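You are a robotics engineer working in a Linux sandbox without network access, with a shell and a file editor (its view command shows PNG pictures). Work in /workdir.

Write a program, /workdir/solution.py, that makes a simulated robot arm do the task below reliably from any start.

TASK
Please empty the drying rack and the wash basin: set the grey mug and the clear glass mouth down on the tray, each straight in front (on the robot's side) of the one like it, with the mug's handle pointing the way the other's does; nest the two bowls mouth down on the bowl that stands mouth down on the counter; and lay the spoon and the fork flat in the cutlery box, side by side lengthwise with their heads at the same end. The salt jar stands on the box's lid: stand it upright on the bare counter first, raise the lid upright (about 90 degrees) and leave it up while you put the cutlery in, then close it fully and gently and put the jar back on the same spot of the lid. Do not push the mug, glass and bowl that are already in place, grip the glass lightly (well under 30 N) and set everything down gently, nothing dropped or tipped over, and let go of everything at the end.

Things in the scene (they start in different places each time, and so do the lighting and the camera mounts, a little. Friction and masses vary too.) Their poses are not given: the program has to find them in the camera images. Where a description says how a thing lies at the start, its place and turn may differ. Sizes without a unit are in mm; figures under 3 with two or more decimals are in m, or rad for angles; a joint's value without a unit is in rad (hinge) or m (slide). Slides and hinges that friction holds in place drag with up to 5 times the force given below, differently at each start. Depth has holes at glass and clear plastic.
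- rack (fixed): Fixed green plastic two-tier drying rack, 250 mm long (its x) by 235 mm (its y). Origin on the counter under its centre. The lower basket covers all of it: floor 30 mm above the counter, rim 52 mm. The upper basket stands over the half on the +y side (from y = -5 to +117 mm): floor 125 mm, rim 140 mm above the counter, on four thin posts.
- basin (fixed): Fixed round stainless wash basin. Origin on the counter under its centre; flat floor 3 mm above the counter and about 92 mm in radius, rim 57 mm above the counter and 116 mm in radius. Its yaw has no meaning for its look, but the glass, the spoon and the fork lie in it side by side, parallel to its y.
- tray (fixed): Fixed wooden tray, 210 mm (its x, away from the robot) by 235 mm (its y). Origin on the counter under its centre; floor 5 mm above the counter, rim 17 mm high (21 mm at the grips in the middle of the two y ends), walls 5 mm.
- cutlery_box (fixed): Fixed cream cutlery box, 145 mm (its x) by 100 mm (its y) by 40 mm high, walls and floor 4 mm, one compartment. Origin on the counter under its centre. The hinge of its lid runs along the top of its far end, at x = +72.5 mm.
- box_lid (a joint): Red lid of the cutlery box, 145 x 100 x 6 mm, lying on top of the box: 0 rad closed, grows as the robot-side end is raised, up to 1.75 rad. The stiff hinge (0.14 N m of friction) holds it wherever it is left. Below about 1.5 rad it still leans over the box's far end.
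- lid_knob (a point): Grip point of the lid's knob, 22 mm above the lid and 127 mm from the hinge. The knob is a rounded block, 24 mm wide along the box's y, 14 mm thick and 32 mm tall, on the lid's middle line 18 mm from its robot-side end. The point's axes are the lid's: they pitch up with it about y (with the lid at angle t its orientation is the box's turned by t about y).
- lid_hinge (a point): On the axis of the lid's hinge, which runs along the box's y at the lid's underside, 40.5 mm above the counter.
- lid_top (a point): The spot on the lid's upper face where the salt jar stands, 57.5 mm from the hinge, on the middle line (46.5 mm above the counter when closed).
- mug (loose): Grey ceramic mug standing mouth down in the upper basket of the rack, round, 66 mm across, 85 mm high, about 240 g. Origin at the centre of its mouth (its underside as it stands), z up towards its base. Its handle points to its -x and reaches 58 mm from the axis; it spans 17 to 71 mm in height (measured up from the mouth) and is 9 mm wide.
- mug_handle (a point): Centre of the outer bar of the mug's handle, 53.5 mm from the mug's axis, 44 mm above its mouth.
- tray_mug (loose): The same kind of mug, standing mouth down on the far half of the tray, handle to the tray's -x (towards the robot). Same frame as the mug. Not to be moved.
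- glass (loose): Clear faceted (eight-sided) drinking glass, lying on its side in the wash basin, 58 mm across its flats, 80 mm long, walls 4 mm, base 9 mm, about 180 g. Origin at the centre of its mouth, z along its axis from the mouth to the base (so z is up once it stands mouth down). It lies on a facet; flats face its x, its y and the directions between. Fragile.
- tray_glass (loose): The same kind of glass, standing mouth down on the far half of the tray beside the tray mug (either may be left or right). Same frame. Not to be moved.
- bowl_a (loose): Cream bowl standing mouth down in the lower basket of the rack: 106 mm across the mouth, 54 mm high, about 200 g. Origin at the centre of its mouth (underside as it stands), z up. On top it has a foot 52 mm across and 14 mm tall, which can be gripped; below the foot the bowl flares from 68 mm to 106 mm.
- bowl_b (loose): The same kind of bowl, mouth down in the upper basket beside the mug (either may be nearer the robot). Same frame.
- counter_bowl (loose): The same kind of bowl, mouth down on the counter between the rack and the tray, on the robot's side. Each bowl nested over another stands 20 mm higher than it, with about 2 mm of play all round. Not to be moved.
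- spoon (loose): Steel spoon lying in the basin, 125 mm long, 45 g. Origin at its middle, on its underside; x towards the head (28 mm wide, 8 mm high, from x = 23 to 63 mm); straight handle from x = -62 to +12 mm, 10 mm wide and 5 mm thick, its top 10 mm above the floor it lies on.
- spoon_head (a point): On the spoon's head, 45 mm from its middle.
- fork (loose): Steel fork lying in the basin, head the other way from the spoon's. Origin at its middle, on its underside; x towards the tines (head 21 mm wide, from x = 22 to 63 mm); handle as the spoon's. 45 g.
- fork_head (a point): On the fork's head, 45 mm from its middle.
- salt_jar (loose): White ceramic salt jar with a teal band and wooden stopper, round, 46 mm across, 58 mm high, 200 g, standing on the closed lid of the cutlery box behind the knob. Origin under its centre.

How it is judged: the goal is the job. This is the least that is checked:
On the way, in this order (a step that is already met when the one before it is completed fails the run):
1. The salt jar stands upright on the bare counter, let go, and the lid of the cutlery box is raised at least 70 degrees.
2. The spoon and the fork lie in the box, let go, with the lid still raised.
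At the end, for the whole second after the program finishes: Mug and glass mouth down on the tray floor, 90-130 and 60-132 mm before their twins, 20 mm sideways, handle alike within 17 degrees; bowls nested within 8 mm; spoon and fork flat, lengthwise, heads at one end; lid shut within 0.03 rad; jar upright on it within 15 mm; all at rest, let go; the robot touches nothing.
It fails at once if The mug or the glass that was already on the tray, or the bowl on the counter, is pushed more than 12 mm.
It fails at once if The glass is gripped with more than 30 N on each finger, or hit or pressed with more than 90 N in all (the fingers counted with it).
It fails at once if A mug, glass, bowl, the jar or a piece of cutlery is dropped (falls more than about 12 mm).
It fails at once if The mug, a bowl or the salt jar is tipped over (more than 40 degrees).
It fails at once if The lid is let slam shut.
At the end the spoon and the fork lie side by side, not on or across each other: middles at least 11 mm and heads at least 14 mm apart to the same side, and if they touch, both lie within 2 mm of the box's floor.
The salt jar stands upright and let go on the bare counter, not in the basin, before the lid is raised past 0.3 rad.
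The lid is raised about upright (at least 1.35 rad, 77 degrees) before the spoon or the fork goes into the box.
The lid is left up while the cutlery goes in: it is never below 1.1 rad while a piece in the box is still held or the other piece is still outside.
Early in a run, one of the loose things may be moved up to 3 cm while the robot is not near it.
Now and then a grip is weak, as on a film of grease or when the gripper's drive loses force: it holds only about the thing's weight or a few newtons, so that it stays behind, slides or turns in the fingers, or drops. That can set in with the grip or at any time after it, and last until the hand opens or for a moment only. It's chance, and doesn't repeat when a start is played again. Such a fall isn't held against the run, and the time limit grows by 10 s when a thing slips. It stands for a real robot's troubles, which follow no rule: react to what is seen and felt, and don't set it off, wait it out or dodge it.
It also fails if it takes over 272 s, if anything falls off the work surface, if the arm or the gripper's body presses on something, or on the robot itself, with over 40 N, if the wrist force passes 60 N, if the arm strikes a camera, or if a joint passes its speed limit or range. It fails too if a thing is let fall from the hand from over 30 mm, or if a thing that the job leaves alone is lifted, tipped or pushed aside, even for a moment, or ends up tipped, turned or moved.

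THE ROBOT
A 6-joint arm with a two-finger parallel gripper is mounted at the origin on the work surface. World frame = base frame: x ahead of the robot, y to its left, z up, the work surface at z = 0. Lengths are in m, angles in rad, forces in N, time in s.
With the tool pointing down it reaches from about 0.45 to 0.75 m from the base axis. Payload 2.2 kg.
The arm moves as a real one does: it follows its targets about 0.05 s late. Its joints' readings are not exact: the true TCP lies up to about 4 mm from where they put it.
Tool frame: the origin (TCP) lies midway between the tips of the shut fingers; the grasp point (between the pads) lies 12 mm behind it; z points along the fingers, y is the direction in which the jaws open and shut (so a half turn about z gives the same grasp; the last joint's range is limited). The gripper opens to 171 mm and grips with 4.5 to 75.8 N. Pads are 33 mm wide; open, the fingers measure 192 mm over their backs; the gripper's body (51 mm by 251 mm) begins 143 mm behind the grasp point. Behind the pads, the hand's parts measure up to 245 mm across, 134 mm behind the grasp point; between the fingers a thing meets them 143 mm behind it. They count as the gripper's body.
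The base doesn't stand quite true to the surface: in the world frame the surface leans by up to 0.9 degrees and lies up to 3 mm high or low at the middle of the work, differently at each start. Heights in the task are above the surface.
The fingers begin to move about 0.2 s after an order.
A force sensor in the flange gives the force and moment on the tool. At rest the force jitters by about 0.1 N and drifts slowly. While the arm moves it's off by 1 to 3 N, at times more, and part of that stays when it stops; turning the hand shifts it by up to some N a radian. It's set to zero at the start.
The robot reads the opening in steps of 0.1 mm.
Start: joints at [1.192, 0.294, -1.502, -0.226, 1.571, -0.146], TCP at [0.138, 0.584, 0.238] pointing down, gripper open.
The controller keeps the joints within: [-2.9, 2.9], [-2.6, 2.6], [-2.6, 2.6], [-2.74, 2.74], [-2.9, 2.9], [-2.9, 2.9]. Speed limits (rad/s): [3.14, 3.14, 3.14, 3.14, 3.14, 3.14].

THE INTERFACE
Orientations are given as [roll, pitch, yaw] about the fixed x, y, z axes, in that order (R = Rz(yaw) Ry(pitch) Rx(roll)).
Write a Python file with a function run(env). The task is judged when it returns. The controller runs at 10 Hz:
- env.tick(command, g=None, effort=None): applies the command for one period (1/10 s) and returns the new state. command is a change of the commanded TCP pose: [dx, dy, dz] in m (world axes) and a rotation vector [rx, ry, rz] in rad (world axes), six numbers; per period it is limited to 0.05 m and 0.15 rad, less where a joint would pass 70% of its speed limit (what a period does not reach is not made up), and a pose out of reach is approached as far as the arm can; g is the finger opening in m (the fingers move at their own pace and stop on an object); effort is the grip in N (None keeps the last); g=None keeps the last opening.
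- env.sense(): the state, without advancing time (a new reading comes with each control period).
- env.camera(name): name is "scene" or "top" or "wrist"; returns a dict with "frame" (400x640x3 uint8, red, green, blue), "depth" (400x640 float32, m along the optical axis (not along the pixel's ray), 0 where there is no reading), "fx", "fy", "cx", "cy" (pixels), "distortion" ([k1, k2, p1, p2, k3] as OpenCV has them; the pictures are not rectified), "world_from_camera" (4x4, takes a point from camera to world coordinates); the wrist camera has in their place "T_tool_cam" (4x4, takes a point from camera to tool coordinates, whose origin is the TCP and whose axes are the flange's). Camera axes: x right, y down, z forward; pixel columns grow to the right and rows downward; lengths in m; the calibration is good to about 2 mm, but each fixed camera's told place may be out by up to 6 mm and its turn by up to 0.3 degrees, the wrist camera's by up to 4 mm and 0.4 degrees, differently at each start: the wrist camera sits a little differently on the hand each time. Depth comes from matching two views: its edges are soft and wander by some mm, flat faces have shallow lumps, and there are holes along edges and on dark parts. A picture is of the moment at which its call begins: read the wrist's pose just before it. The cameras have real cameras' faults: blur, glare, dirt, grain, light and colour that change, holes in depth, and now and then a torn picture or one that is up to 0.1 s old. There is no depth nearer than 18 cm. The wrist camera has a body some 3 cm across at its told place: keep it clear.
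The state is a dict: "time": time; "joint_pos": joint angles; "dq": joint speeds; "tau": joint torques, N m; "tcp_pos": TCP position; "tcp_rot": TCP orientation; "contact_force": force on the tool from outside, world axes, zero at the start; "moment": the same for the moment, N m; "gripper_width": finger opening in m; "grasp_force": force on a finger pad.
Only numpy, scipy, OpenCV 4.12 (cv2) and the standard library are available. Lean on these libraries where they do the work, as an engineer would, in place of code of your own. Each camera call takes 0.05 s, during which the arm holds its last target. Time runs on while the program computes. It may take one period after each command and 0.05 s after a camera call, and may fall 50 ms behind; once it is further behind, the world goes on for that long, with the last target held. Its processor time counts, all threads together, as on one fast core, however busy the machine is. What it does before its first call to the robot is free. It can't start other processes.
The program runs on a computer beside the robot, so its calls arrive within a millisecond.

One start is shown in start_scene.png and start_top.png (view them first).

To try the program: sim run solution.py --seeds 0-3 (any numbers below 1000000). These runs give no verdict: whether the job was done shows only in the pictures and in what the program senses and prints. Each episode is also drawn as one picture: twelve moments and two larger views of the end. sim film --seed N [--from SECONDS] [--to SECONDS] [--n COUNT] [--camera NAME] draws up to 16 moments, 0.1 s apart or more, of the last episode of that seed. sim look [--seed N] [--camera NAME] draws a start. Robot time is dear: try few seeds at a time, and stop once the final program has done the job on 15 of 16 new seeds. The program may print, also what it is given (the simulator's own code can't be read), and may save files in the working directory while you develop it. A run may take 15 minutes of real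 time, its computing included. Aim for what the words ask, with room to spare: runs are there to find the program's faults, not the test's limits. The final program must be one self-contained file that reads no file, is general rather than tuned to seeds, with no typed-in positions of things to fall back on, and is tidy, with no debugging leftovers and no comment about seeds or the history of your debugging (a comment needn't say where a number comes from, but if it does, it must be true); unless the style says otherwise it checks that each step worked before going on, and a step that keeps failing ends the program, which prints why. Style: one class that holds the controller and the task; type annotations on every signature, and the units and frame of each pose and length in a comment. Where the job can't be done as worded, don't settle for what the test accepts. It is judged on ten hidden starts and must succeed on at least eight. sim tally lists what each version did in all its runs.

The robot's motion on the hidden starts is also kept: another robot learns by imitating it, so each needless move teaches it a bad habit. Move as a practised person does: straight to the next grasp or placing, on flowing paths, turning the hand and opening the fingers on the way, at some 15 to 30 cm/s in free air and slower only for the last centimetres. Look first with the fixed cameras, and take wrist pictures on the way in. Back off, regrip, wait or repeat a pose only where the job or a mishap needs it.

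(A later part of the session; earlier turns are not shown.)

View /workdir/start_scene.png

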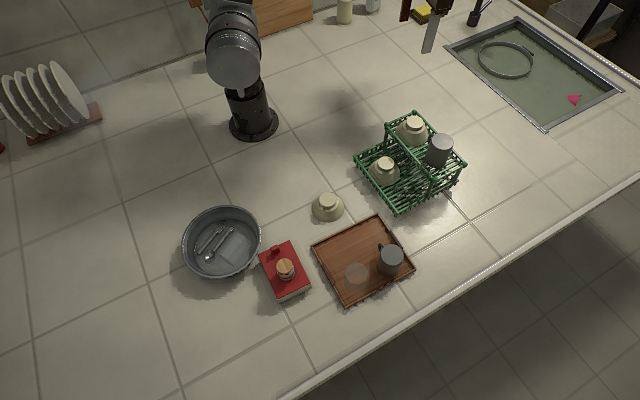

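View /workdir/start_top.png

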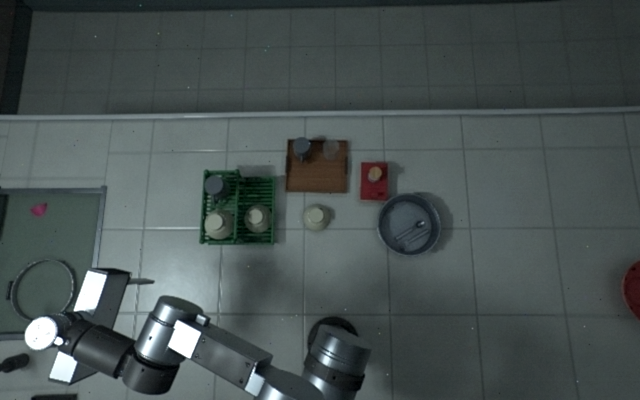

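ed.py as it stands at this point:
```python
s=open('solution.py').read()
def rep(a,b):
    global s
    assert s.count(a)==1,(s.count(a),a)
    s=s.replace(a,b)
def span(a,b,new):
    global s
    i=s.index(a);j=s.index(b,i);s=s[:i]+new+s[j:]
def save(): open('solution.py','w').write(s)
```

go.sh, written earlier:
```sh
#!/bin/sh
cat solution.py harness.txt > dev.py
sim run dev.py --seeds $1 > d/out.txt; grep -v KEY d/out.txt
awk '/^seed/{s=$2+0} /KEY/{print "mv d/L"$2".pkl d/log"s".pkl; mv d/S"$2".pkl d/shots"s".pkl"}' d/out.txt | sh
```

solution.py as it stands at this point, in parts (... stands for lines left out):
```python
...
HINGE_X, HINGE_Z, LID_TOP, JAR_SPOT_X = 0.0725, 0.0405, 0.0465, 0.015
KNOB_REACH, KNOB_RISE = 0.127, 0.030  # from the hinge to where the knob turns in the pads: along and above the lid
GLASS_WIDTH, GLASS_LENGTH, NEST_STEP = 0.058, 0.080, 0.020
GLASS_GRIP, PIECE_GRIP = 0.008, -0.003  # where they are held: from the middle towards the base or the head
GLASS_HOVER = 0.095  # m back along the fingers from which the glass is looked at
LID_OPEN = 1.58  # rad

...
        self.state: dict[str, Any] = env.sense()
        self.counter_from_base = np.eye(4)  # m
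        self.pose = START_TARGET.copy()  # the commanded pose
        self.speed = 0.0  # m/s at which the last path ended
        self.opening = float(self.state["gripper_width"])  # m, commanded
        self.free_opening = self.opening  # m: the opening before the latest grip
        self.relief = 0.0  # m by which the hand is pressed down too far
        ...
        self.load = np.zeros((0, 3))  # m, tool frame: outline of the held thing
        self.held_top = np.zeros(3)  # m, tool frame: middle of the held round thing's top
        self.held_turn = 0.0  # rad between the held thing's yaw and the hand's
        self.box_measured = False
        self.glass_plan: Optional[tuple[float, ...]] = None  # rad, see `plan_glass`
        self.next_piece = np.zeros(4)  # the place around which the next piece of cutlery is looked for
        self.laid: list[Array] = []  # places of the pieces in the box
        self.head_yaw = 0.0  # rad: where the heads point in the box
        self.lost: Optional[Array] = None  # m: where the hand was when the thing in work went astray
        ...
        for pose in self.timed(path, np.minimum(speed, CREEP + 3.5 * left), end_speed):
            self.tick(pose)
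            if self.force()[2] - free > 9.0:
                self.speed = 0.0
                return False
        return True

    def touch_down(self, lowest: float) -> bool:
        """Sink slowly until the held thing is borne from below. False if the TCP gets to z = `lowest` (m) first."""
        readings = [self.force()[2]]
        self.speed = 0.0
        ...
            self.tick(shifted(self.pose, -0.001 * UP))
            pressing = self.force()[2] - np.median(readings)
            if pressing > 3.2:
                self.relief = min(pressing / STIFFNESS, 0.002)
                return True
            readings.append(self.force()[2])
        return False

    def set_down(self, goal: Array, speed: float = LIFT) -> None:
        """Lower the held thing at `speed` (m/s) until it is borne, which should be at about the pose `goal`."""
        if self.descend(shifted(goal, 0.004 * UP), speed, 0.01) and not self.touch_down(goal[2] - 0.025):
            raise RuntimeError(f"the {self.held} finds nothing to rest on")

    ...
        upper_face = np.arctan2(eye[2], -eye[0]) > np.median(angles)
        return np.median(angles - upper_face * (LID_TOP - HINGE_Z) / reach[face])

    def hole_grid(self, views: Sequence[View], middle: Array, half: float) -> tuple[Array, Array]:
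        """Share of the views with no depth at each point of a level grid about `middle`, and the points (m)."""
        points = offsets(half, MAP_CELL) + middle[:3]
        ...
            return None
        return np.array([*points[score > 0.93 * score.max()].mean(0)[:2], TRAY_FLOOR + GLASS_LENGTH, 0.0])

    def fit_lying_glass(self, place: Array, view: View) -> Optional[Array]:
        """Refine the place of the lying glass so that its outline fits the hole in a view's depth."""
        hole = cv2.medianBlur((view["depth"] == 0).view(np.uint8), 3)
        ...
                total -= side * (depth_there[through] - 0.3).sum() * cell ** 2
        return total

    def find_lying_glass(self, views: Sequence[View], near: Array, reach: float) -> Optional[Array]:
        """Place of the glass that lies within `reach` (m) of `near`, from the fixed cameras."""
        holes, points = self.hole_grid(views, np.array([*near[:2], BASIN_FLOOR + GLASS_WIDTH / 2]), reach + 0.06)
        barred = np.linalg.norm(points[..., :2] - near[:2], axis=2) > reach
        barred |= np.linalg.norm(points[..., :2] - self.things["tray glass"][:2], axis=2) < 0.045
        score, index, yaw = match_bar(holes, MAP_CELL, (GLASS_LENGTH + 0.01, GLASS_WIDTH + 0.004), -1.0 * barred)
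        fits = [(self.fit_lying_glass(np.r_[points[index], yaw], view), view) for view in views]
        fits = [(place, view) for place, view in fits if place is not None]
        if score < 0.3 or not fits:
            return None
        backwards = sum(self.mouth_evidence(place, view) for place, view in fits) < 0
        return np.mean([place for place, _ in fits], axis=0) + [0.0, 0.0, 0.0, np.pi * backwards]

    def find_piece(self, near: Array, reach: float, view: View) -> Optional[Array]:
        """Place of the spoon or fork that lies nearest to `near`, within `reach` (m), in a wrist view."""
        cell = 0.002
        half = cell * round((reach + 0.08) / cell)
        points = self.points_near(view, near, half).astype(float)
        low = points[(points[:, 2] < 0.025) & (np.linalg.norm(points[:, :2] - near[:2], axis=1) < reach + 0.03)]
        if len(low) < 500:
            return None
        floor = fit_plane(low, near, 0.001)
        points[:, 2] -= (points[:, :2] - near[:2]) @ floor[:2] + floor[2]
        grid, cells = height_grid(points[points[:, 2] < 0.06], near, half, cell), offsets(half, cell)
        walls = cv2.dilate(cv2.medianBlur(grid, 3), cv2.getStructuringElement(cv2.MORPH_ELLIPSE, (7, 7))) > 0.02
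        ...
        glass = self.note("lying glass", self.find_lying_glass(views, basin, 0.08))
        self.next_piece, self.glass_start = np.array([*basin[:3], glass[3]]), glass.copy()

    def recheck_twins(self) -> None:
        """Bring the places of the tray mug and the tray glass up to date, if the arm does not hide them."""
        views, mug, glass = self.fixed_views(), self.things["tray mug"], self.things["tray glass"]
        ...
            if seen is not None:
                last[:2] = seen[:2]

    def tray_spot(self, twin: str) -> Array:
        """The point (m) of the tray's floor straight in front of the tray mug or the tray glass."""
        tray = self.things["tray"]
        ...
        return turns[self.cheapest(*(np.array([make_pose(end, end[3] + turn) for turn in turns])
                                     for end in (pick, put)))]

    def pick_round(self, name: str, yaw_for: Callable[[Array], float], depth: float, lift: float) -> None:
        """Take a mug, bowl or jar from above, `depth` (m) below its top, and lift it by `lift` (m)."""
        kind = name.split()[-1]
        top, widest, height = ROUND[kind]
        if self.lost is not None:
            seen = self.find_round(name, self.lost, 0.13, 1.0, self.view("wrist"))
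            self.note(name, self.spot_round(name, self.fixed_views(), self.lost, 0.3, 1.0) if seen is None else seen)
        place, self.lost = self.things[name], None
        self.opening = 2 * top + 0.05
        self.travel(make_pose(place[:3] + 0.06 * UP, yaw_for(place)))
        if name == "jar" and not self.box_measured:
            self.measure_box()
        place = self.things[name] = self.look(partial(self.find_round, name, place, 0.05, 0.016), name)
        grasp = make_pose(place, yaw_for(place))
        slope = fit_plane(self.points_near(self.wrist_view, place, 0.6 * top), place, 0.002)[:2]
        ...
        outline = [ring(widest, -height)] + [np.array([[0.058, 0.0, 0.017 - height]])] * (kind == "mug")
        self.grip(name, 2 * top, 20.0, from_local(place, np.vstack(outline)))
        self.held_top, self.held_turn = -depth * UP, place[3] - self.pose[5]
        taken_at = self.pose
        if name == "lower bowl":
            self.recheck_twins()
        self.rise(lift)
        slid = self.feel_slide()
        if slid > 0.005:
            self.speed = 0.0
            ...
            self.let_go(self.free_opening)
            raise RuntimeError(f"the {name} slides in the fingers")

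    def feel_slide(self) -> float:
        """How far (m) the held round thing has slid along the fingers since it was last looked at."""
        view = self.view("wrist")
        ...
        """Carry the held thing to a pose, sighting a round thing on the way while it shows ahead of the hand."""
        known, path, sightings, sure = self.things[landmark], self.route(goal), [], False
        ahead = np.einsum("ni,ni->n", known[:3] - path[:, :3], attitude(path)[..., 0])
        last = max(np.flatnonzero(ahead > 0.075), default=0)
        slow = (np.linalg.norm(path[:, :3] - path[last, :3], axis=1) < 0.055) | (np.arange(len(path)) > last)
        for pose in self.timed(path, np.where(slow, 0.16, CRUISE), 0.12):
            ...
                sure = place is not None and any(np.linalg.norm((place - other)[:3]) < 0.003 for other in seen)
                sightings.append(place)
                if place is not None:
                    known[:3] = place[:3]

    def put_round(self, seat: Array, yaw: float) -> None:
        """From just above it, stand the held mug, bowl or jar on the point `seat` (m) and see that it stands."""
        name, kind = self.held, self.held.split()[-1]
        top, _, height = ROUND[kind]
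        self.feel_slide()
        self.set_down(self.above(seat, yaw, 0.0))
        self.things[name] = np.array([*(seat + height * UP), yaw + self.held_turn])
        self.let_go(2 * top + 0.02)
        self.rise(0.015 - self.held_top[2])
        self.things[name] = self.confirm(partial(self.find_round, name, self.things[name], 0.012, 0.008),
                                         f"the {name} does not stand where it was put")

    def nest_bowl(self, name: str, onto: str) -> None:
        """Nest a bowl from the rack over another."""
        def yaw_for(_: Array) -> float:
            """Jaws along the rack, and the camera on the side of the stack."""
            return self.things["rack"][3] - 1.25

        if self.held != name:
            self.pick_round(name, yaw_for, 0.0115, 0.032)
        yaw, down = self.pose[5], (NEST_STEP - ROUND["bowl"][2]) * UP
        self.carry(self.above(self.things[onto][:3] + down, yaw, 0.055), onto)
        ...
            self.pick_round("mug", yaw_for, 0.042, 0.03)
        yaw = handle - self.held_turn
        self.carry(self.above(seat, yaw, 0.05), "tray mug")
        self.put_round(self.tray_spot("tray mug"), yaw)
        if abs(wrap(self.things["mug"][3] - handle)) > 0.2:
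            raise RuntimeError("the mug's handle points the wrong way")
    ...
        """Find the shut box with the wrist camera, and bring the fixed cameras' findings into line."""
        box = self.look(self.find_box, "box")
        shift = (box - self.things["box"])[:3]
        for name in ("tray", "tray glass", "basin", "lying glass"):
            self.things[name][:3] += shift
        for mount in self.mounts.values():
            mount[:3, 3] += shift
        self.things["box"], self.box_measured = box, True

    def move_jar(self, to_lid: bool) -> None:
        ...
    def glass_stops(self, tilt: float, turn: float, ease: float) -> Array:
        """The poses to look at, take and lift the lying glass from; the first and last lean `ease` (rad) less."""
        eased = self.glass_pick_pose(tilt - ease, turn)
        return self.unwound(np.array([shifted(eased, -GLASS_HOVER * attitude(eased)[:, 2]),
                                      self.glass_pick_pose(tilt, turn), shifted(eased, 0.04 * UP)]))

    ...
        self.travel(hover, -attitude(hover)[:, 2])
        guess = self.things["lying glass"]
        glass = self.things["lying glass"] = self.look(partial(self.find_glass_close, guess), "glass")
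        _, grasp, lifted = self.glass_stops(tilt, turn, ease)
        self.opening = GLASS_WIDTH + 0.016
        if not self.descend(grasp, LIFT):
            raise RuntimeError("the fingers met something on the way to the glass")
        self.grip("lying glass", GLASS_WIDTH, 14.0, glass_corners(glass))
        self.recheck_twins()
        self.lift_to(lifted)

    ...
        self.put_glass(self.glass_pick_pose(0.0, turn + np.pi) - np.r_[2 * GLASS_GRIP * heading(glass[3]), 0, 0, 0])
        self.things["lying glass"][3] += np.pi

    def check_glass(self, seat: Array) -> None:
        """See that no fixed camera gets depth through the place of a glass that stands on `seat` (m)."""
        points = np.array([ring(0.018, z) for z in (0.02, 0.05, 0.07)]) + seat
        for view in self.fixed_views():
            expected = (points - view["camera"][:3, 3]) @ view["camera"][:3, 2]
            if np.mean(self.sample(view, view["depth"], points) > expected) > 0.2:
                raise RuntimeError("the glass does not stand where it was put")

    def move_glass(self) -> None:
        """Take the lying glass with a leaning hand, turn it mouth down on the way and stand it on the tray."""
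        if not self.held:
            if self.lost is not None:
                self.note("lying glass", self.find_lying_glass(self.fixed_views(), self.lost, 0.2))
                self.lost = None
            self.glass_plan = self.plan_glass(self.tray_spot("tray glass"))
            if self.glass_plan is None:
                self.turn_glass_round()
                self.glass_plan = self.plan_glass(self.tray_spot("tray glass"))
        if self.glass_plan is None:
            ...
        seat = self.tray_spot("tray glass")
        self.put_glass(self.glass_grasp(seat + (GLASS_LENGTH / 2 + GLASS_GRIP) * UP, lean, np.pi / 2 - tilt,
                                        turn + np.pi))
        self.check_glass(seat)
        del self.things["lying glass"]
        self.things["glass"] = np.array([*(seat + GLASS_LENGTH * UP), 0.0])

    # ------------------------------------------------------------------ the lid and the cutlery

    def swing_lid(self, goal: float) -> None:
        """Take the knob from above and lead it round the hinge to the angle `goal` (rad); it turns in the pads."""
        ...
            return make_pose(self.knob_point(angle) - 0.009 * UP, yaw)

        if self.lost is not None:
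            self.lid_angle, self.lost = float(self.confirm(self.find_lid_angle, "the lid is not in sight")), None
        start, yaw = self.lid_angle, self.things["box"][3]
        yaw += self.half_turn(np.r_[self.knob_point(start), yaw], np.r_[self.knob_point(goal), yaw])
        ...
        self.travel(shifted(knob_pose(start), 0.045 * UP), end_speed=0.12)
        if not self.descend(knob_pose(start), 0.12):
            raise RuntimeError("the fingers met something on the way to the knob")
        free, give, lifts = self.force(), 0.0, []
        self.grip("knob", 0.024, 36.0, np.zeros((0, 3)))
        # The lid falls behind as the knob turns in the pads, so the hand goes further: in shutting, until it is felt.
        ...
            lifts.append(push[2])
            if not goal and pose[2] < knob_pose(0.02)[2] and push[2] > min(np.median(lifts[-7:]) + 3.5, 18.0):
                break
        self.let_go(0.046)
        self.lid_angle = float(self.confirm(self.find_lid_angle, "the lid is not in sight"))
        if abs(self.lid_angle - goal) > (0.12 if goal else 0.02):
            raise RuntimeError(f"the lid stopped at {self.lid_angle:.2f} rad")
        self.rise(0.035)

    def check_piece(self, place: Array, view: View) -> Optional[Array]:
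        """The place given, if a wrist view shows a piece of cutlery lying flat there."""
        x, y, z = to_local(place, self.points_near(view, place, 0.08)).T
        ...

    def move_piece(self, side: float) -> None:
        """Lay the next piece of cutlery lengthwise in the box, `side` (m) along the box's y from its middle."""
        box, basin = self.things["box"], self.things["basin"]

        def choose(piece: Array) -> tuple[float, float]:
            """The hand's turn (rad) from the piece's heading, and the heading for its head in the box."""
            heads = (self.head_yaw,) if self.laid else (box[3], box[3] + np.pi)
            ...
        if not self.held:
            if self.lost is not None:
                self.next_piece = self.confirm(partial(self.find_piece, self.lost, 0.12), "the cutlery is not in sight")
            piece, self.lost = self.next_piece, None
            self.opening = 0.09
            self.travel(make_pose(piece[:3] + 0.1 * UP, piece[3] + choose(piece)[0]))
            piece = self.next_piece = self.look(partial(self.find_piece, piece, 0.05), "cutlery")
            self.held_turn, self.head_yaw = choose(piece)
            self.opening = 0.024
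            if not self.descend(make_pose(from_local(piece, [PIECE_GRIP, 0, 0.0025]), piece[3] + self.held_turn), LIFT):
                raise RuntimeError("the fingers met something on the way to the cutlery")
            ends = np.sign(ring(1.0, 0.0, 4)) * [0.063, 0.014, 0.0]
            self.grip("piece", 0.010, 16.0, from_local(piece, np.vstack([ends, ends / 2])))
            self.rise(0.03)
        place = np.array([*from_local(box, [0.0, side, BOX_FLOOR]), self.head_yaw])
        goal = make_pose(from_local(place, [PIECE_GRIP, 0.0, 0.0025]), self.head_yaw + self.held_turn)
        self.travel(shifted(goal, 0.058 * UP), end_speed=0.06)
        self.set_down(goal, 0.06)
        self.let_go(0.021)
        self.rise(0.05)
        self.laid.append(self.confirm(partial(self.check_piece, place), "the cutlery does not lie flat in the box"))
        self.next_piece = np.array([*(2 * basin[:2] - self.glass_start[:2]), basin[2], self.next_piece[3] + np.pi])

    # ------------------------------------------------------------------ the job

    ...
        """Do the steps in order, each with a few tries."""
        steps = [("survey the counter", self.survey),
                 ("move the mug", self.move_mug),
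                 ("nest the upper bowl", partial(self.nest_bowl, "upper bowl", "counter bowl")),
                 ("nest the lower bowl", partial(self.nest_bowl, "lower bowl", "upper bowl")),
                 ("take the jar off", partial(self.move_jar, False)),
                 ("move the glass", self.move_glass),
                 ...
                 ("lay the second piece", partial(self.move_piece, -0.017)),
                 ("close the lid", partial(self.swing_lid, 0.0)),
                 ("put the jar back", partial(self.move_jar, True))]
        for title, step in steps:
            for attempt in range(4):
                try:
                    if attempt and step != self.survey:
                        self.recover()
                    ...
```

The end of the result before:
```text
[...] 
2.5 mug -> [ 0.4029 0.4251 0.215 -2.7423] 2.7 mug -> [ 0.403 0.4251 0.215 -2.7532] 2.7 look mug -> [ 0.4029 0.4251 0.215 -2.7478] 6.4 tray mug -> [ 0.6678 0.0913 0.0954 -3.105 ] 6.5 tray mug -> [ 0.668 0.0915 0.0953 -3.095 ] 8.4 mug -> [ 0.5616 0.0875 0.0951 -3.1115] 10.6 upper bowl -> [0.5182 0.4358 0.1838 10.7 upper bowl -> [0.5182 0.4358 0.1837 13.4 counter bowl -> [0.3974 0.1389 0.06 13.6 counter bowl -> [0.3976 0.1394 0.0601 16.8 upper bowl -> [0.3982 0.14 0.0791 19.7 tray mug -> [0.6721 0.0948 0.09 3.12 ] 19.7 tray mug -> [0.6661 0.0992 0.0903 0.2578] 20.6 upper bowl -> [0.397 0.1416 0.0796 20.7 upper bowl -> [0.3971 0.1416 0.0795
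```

```bash
cd /workdir; python3 - <<'E'
from ed import *
rep("self.relief = min(pressing / STIFFNESS, 0.002)\n                return True","self.relief = min(0.0005 + pressing / STIFFNESS, 0.002)\n                return")
rep('''            readings.append(self.force()[2])
        return False
''','''            readings.append(self.force()[2])
''')
rep('''lowest: float) -> bool:
        """Sink slowly until the held thing is borne from below. False if the TCP gets to z = `lowest` (m) first."""''','''lowest: float) -> None:
        """Sink slowly until the held thing is borne from below. In a weak grip that cannot be felt, as the
        fingers slide down the thing: then the TCP stops at z = `lowest` (m)."""''')
span("        if self.descend(shifted(goal, 0.004 * UP), speed","    def grip(",'''        if self.descend(shifted(goal, 0.004 * UP), speed, 0.01):
            self.touch_down(goal[2] - 0.022)

    def put_back(self, goal: Array, complaint: str) -> None:
        """Lower a badly held thing to where it is borne again, at about the pose `goal`, and give up the try."""
        self.speed = 0.0
        if self.pose[2] < goal[2] + 0.005 or self.descend(shifted(goal, 0.003 * UP), 0.06, 0.01):
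            self.touch_down(goal[2] - 0.003)
        self.let_go(self.free_opening)
        raise RuntimeError(complaint)

''')
span("            self.speed = 0.0\n            self.set_down(shifted(taken_at","    def feel_slide",'''            self.put_back(shifted(taken_at, slid * UP), f"the {name} slides in the fingers")

''')
rep('''        if name == "lower bowl":
            self.recheck_twins()
''','''        self.recheck(*next_up)
''')
rep('''depth: float, lift: float) -> None:
        """Take a mug, bowl or jar from above, `depth` (m) below its top, and lift it by `lift` (m)."""''','''depth: float, lift: float,
                   next_up: Sequence[str] = ()) -> None:
        """Take a mug, bowl or jar from above, `depth` (m) below its top, and lift it by `lift` (m).
        While the hand stands still, the fixed cameras look again at the things in `next_up`."""''')
rep("0.0115, 0.032)",'0.0115, 0.032, next_up)')
rep("def nest_bowl(self, name: str, onto: str)","def nest_bowl(self, name: str, onto: str, next_up: Sequence[str])")
rep('"upper bowl", "counter bowl")','"upper bowl", "counter bowl",\n                                                 ("counter bowl", "lower bowl"))')
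rep('"lower bowl", "upper bowl")','"lower bowl", "upper bowl",\n                                                 ("jar", "lying glass", "tray glass"))')
rep("        self.recheck_twins()\n",'        self.recheck("tray glass")\n')
span("    def recheck_twins(","    def tray_spot(",'''    def recheck(self, *names: str) -> None:
        """Bring the places of things up to date with the fixed cameras, where the arm does not hide them."""
        views = self.fixed_views() if names else []
        for name in names:
            last = self.things[name]
            if name == "lying glass":
                seen = self.find_lying_glass(views, last, 0.04)
            elif name == "tray glass":
                seen = self.find_standing_glass(views, last, 0.04)
            else:
                seen = self.spot_round(name, views, last, 0.04)
            if seen is not None and np.linalg.norm(seen[:2] - last[:2]) > 0.005:
                self.things[name] = seen

''')
span("    def hole_grid(","    def fit_lying_glass(",'''    def hole_grid(self, view: View, middle: Array, half: float) -> tuple[Array, Array]:
        """Where a view has no depth on a level grid that reaches `half` (m) from `middle`, and the grid (m)."""
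        points = offsets(half, MAP_CELL) + middle[:3]
        return self.sample(view, view["depth"] == 0, points), points

    def find_standing_glass(self, views: Sequence[View], near: Array, reach: float) -> Optional[Array]:
        """Place of a glass that stands on the tray within `reach` (m) of `near`, from its hole in the depth."""
        middles = []
        for view in views:
            holes, points = self.hole_grid(view, np.array([*near[:2], TRAY_FLOOR + GLASS_LENGTH / 2]), reach + 0.08)
            score = cv2.GaussianBlur(holes, (0, 0), 0.022 / MAP_CELL)
            score[np.linalg.norm(points[..., :2] - near[:2], axis=2) > reach + 0.01] = 0
            if score.max() > 0.68:
                middles.append(points[score > 0.93 * score.max()].mean(0)[:2])
        return np.array([*np.mean(middles, axis=0), TRAY_FLOOR + GLASS_LENGTH, 0.0]) if middles else None

''')
span("    def find_lying_glass(","    def find_piece(",'''    def find_lying_glass(self, views: Sequence[View], near: Array, reach: float) -> Optional[Array]:
        """Place of the glass that lies within `reach` (m) of `near`. If no view tells its ends apart, it is
        taken to lie as it last did."""
        places, evidence = [], 0.0
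        for view in views:
            holes, points = self.hole_grid(view, np.array([*near[:2], BASIN_FLOOR + GLASS_WIDTH / 2]), reach + 0.06)
            barred = np.linalg.norm(points[..., :2] - near[:2], axis=2) > reach
            barred |= np.linalg.norm(points[..., :2] - self.things["tray glass"][:2], axis=2) < 0.045
            score, index, yaw = match_bar(holes, MAP_CELL, (GLASS_LENGTH + 0.01, GLASS_WIDTH + 0.004), -1.0 * barred)
            place = self.fit_lying_glass(np.r_[points[index], yaw], view) if score > 0.4 else None
            if place is None or (places and np.linalg.norm(place[:2] - places[0][:2]) > 0.025):
                continue
            if places:
                place[3] = places[0][3] + wrap(2 * (place[3] - places[0][3])) / 2
            places.append(place)
            evidence += self.mouth_evidence(place, view)
        if not places:
            return None
        if "lying glass" in self.things:
            evidence += 15e-6 * np.cos(places[0][3] - self.things["lying glass"][3])
        return np.mean(places, axis=0) + [0.0, 0.0, 0.0, np.pi * (evidence < 0)]

''')
rep('''        self.put_round(self.tray_spot("tray mug"), yaw)''','''        self.things["tray"][2] = self.things["tray mug"][2] - ROUND["mug"][2] - TRAY_FLOOR
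        self.put_round(self.tray_spot("tray mug"), yaw)''')
rep('''        for name in ("tray", "tray glass", "basin", "lying glass"):
            self.things[name][:3] += shift
''','''        self.things["tray"][:2] += shift[:2]
        for name in ("tray glass", "basin", "lying glass"):
            self.things[name][:3] += shift
''')
rep("np.flatnonzero(ahead > 0.075)","np.flatnonzero((ahead > 0.075) | ((ahead > 0.04) & (away > 0.12)))")
rep('''        last = max(''','''        away = np.linalg.norm(known[:2] - path[:, :2], axis=1)
        last = max(''')
rep('''                    known[:3] = place[:3]
''','''                    known[:3] = place[:3]
                    self.seen_close.add(landmark)
        if landmark not in self.seen_close:
            self.speed = 0.0
            self.travel(shifted(goal, 0.04 * UP - 0.12 * heading(goal[5])))
            raise RuntimeError(f"the wrist camera does not find the {landmark}")
''')
rep('''where it was put")

    def nest''','''where it was put")
        self.seen_close.add(name)

    def nest''')
rep("        self.box_measured = False\n","        self.seen_close: set[str] = set()  # things whose places come from the wrist camera\n")
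rep("not self.box_measured",'"box" not in self.seen_close')
rep('''self.things["box"], self.box_measured = box, True''','''self.things["box"] = box
        self.seen_close.add("box")''')
rep('''        return self.unwound(np.array([shifted(eased, -GLASS_HOVER * attitude(eased)[:, 2]),''','''        hover = self.glass_pick_pose(min(tilt - ease, 0.9 if turn else 0.5), turn)  # steep enough to see over the rim
        return self.unwound(np.array([shifted(hover, -GLASS_HOVER * attitude(hover)[:, 2]),''')
rep('''        _, grasp, lifted =''','''        if self.mouth_evidence(glass, self.wrist_view) < -40e-6:
            glass[3] += np.pi
            raise RuntimeError("the glass lies the other way round")
        _, grasp, lifted =''')
span("    def check_glass(","            self.glass_plan = self.plan",'''    def glass_on(self, seat: Array) -> Optional[bool]:
        """Whether the fixed cameras show a glass standing on `seat` (m); None if the place is hidden."""
        points, verdict = np.array([ring(0.02, z) for z in (0.02, 0.05, 0.07)]) + seat, None
        for view in self.fixed_views():
            depth = self.sample(view, view["depth"], points)
            if np.mean(depth > (points - view["camera"][:3, 3]) @ view["camera"][:3, 2]) > 0.15:
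                return False
            verdict = True if np.mean(depth == 0) > 0.8 else verdict
        return verdict

    def move_glass(self) -> None:
        """Stand the glass in front of the tray glass, unless it slipped out and landed there."""
        if self.lost is None or not self.glass_on(self.tray_spot("tray glass")):
            self.turn_glass_over()
        del self.things["lying glass"]
        self.things["glass"] = np.array([*(self.tray_spot("tray glass") + GLASS_LENGTH * UP), 0.0])

    def turn_glass_over(self) -> None:
        """Take the lying glass with a leaning hand, turn it mouth down on the way and stand it on the tray."""
        if not self.held:
            if self.lost is not None:
                views = [self.view("wrist"), *self.fixed_views()]
                self.note("lying glass", self.find_lying_glass(views, self.lost, 0.22))
''')
span("        self.check_glass(seat)\n","\n    # ------------------------------------------------------------------ the lid",'''        if self.glass_on(seat) is False:
            raise RuntimeError("the glass does not stand where it was put")
''')
rep("place, self.lost = self.things[name], None","place = self.things[name]")
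rep('''self.lid_angle, self.lost = float(self.confirm(self.find_lid_angle, "the lid is not in sight")), None''','''self.lid_angle = float(self.confirm(self.find_lid_angle, "the lid is not in sight"))''')
rep('''            piece, self.lost = self.next_piece, None
''','''                if (np.linalg.norm((self.next_piece - place)[:3]) < 0.008
                        and abs(wrap(self.next_piece[3] - self.head_yaw)) < 0.08):  # it fell into its place
                    self.laid.append(self.next_piece)
                    return
            elif self.laid:  # the other piece lies on the side of the basin away from the glass, head the other way
                self.next_piece = np.r_[2 * basin[:2] - self.glass_start[:2], basin[2], self.first_heading + np.pi]
            piece = self.next_piece
''')
rep('''        self.next_piece = np.array([*(2 * basin[:2] - self.glass_start[:2]), basin[2], self.next_piece[3] + np.pi])
''','')
rep('''            self.held_turn, self.head_yaw = choose(piece)
''','''            self.held_turn, self.head_yaw = choose(piece)
            if self.first_heading is None:
                self.first_heading = piece[3]
''')
rep('''        self.laid: list''','''        self.glass_start = np.zeros(4)  # the place where the glass lay at first
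        self.first_heading: Optional[float] = None  # rad: where the first piece's head pointed in the basin
        self.laid: list''')
rep('''        place = np.array([*from_local(box, [0.0, side, BOX_FLOOR]), self.head_yaw])
''','''        place[3] = self.head_yaw
''')
rep('''self.things["box"], self.things["basin"]
''','''self.things["box"], self.things["basin"]
        place = np.array([*from_local(box, [0.0, side, BOX_FLOOR]), 0.0])
''')
rep("[PIECE_GRIP, 0, 0.0025]","PIECE_GRIP");rep("[PIECE_GRIP, 0.0, 0.0025]","PIECE_GRIP")
rep('''GLASS_GRIP, PIECE_GRIP = 0.008, -0.003  # where they are held: from the middle towards the base or the head
''','''GLASS_GRIP = 0.008  # from the glass's middle towards its base: its centre of mass
PIECE_GRIP = (-0.003, 0.0, 0.003)  # where the TCP holds a spoon or fork
''')
rep('''            self.rise(0.03)
''','''            taken_at = self.pose
            self.rise(0.03)
            if not (self.piece_level() or self.piece_level()):
                self.put_back(taken_at, "the cutlery has turned in the fingers")
''')
rep('''    def check_piece(''','''    def piece_level(self) -> bool:
        """Whether a wrist picture shows the held piece of cutlery sticking out level from the fingers."""
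        view = self.view("wrist")
        there = cv2.inRange(view["in_tool"], (0.035, -0.015, -0.011), (0.055, 0.015, 0.005))
        return bool(np.count_nonzero(there[view["valid"]]) > 60)

    def check_piece(''')
rep('''        for title, step in steps:
''','''        for title, step in steps:
            self.lost = None
''')
span("        free, give, lifts","        self.let_go(0.046)",'''        free, give, lifts = self.force(), np.zeros(2), []
        self.grip("knob", 0.024, 32.0, np.zeros((0, 3)))
        # The lid falls behind as the knob turns in the pads, so the hand goes further: in shutting, until it is felt.
        angles = np.linspace(start, goal + 0.05 * (goal - start) if goal else -0.13, 60)
        path = self.unwound(np.array([knob_pose(angle) for angle in angles]))
        hinge = from_local(self.things["box"], [HINGE_X, 0.0, HINGE_Z - 0.009])
        for pose in self.timed(path, 0.15 if goal else np.clip(0.022 + 0.5 * angles, 0.009, 0.15), 0.0):
            # The hand yields to the hinge, along the line to it and along its axis.
            held_axes = np.array([(pose[:3] - hinge) / np.linalg.norm(pose[:3] - hinge), heading(yaw + np.pi / 2)])
            self.lid_angle = max(float(angles[np.linalg.norm(path - pose, axis=1).argmin()]), 0.0)
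            self.tick(shifted(pose, give @ held_axes))
            push = self.force() - free
            give += 0.5 * (held_axes @ push - np.clip(held_axes @ push, -4.0, 4.0)) / STIFFNESS
            give = np.clip(give, -0.006, 0.006)
            lifts.append(push[2])
            if not goal and self.lid_angle < 0.02 and push[2] > min(np.median(lifts[-7:]) + 3.5, 18.0):
                self.relief = 0.0015
                break
''')
save()
E
OMP_NUM_THREADS=1 python3 off.py | awk '{print $1,$2,$(NF-2),$(NF-1),$NF}' | tr '\n' ';'; time ./go.sh 20-27; python3 rp.py 20 21 22 23 24 25 26 27
```

View /workdir/d/w.png

```text
0 0.54 3.01 [244, 14];1 0.50 1.01 [55, 20];2 0.52 -1.22 [0, 122];3 0.53 -0.70 [56, 90];4 0.49 -0.59 [52, 96];5 0.47 -1.31 [0, 133];6 0.53 0.62 [80, 0];7 0.50 -2.69 [262, 0];8 0.49 0.76 [95, 8];9 0.51 -2.10 [129, 21];10 0.48 -2.50 [229, 0];11 0.50 -0.86 [29, 101];12 0.51 -1.02 [10, 119];13 0.46 -1.55 [0, 80];14 0.48 2.79 [203, 22];15 0.48 0.52 [113, 0];16 0.51 -2.58 [287, 0];17 0.51 2.12 [16, 54];18 0.52 2.11 [20, 54];19 0.50 1.75 [0, 54];seed 20: ran (76.79 s, 0.29 s of it while the program computed)
  peaks (forces smoothed over 0.04 s; joint_speed as a share of its limit): {'wrist_N': 15.01, 'joint_speed': 0.57}
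  printed:
    Done after 75.4 s.
seed 21: ran (82.96 s, 0.36 s of it while the program computed)
  peaks (forces smoothed over 0.04 s; joint_speed as a share of its limit): {'wrist_N': 24.97, 'joint_speed': 0.54}
  printed:
    6.0 s, move the mug: the mug slides in the fingers
    Done after 81.5 s.
seed 22: stopped at 34.58 s: the force at the wrist passed 60 N (34.58 s, 0.21 s of it while the program computed)
  peaks (forces smoothed over 0.04 s; joint_speed as a share of its limit): {'wrist_N': 60.99, 'joint_speed': 0.43}
  printed:
    34.6 s, move the glass: the fingers met something on the way to the glass
seed 23: ran (75.32 s, 0.22 s of it while the program computed)
  peaks (forces smoothed over 0.04 s; joint_speed as a share of its limit): {'wrist_N': 42.02, 'joint_speed': 0.49}
  printed:
    Done after 74.0 s.
seed 24: ran (78.08 s, 0.33 s of it while the program computed)
  peaks (forces smoothed over 0.04 s; joint_speed as a share of its limit): {'wrist_N': 36.87, 'joint_speed': 0.58}
  printed:
    Done after 76.7 s.
seed 25: stopped at 34.69 s: the force at the wrist passed 60 N (34.69 s, 0.18 s of it while the program computed)
  peaks (forces smoothed over 0.04 s; joint_speed as a share of its limit): {'wrist_N': 61.91, 'joint_speed': 0.41}
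  printed:
    34.6 s, move the glass: the fingers met something on the way to the glass
seed 26: ran (79.33 s, 0.28 s of it while the program computed)
  peaks (forces smoothed over 0.04 s; joint_speed as a share of its limit): {'wrist_N': 17.69, 'joint_speed': 0.57}
  printed:
    48.0 s, lay the first piece: the piece slipped out of the fingers
    Done after 78.0 s.
seed 27: ran (75.25 s, 0.25 s of it while the program computed)
  peaks (forces smoothed over 0.04 s; joint_speed as a share of its limit): {'wrist_N': 22.26, 'joint_speed': 0.53}
  printed:
    Done after 73.9 s.
seed 20 drawn, picture: /workdir/pics/film_40_20.png
seed 21 drawn, picture: /workdir/pics/film_40_21.png
seed 22 drawn, picture: /workdir/pics/film_40_22.png
seed 23 drawn, picture: /workdir/pics/film_40_23.png
seed 24 drawn, picture: /workdir/pics/film_40_24.png
seed 25 drawn, picture: /workdir/pics/film_40_25.png
seed 26 drawn, picture: /workdir/pics/film_40_26.png
seed 27 drawn, picture: /workdir/pics/film_40_27.png
8 run
20 touch | early [] lid [1.619, -0.008] none [(13, 'round')] F [(43.8, 'knob', 11), (45.1, 'knob', 11), (65.9, 'knob', 12)]
    mug [-107   -1    0] -0.01 bowls [ 0  1 20] [-1  1 40] jar [ 1. -1.]
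21 touch | early [] lid [1.579, -0.004] none [] F [(49.4, None, 16), (50.8, 'knob', 12), (71.5, 'knob', 17), (74.2, 'knob', 13)]
    mug [-105    0    0] 0.01 bowls [-1  1 20] [-1  1 39] jar [ 1. -0.]
22 touch | early [34.6] lid [] none [] F [(34.6, None, 60)]
23 touch | early [] lid [1.583, 0.0] none [] F [(42.6, None, 14), (44.0, 'knob', 11), (60.7, None, 44), (64.3, 'knob', 14)]
    mug [-107    0    0] -0.01 bowls [-1  1 20] [-1  2 40] jar [ 1. -1.]
24 touch | early [] lid [1.595, -0.004] none [(23, 'round')] F [(41.0, None, 9), (44.4, None, 13), (45.8, 'knob', 10), (55.0, None, 39), (67.0, 'knob', 12)]
    mug [-108    0   -1] -0.01 bowls [ 0  1 19] [-1  0 39] jar [ 0. -0.]
25 touch | early [34.6] lid [] none [(14, 'round')] F [(34.6, None, 49)]
26 touch | early [] lid [1.562, 0.002] none [(13, 'round')] F [(41.9, None, 14), (43.2, 'knob', 12), (68.4, 'knob', 15)]
    mug [-107    0    0] -0.00 bowls [-1  1 20] [-1  1 40] jar [ 0. -1.]
27 touch | early [] lid [1.568, -0.006] none [] F [(42.4, None, 13), (43.9, 'knob', 11), (64.0, 'knob', 17), (66.4, 'knob', 11)]
    mug [-107   -1   -1] -0.02 bowls [-1  0 20] [-2  1 39] jar [ 0. -0.]

real	6m17.589s
user	0m0.065s
sys	0m0.072s
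```

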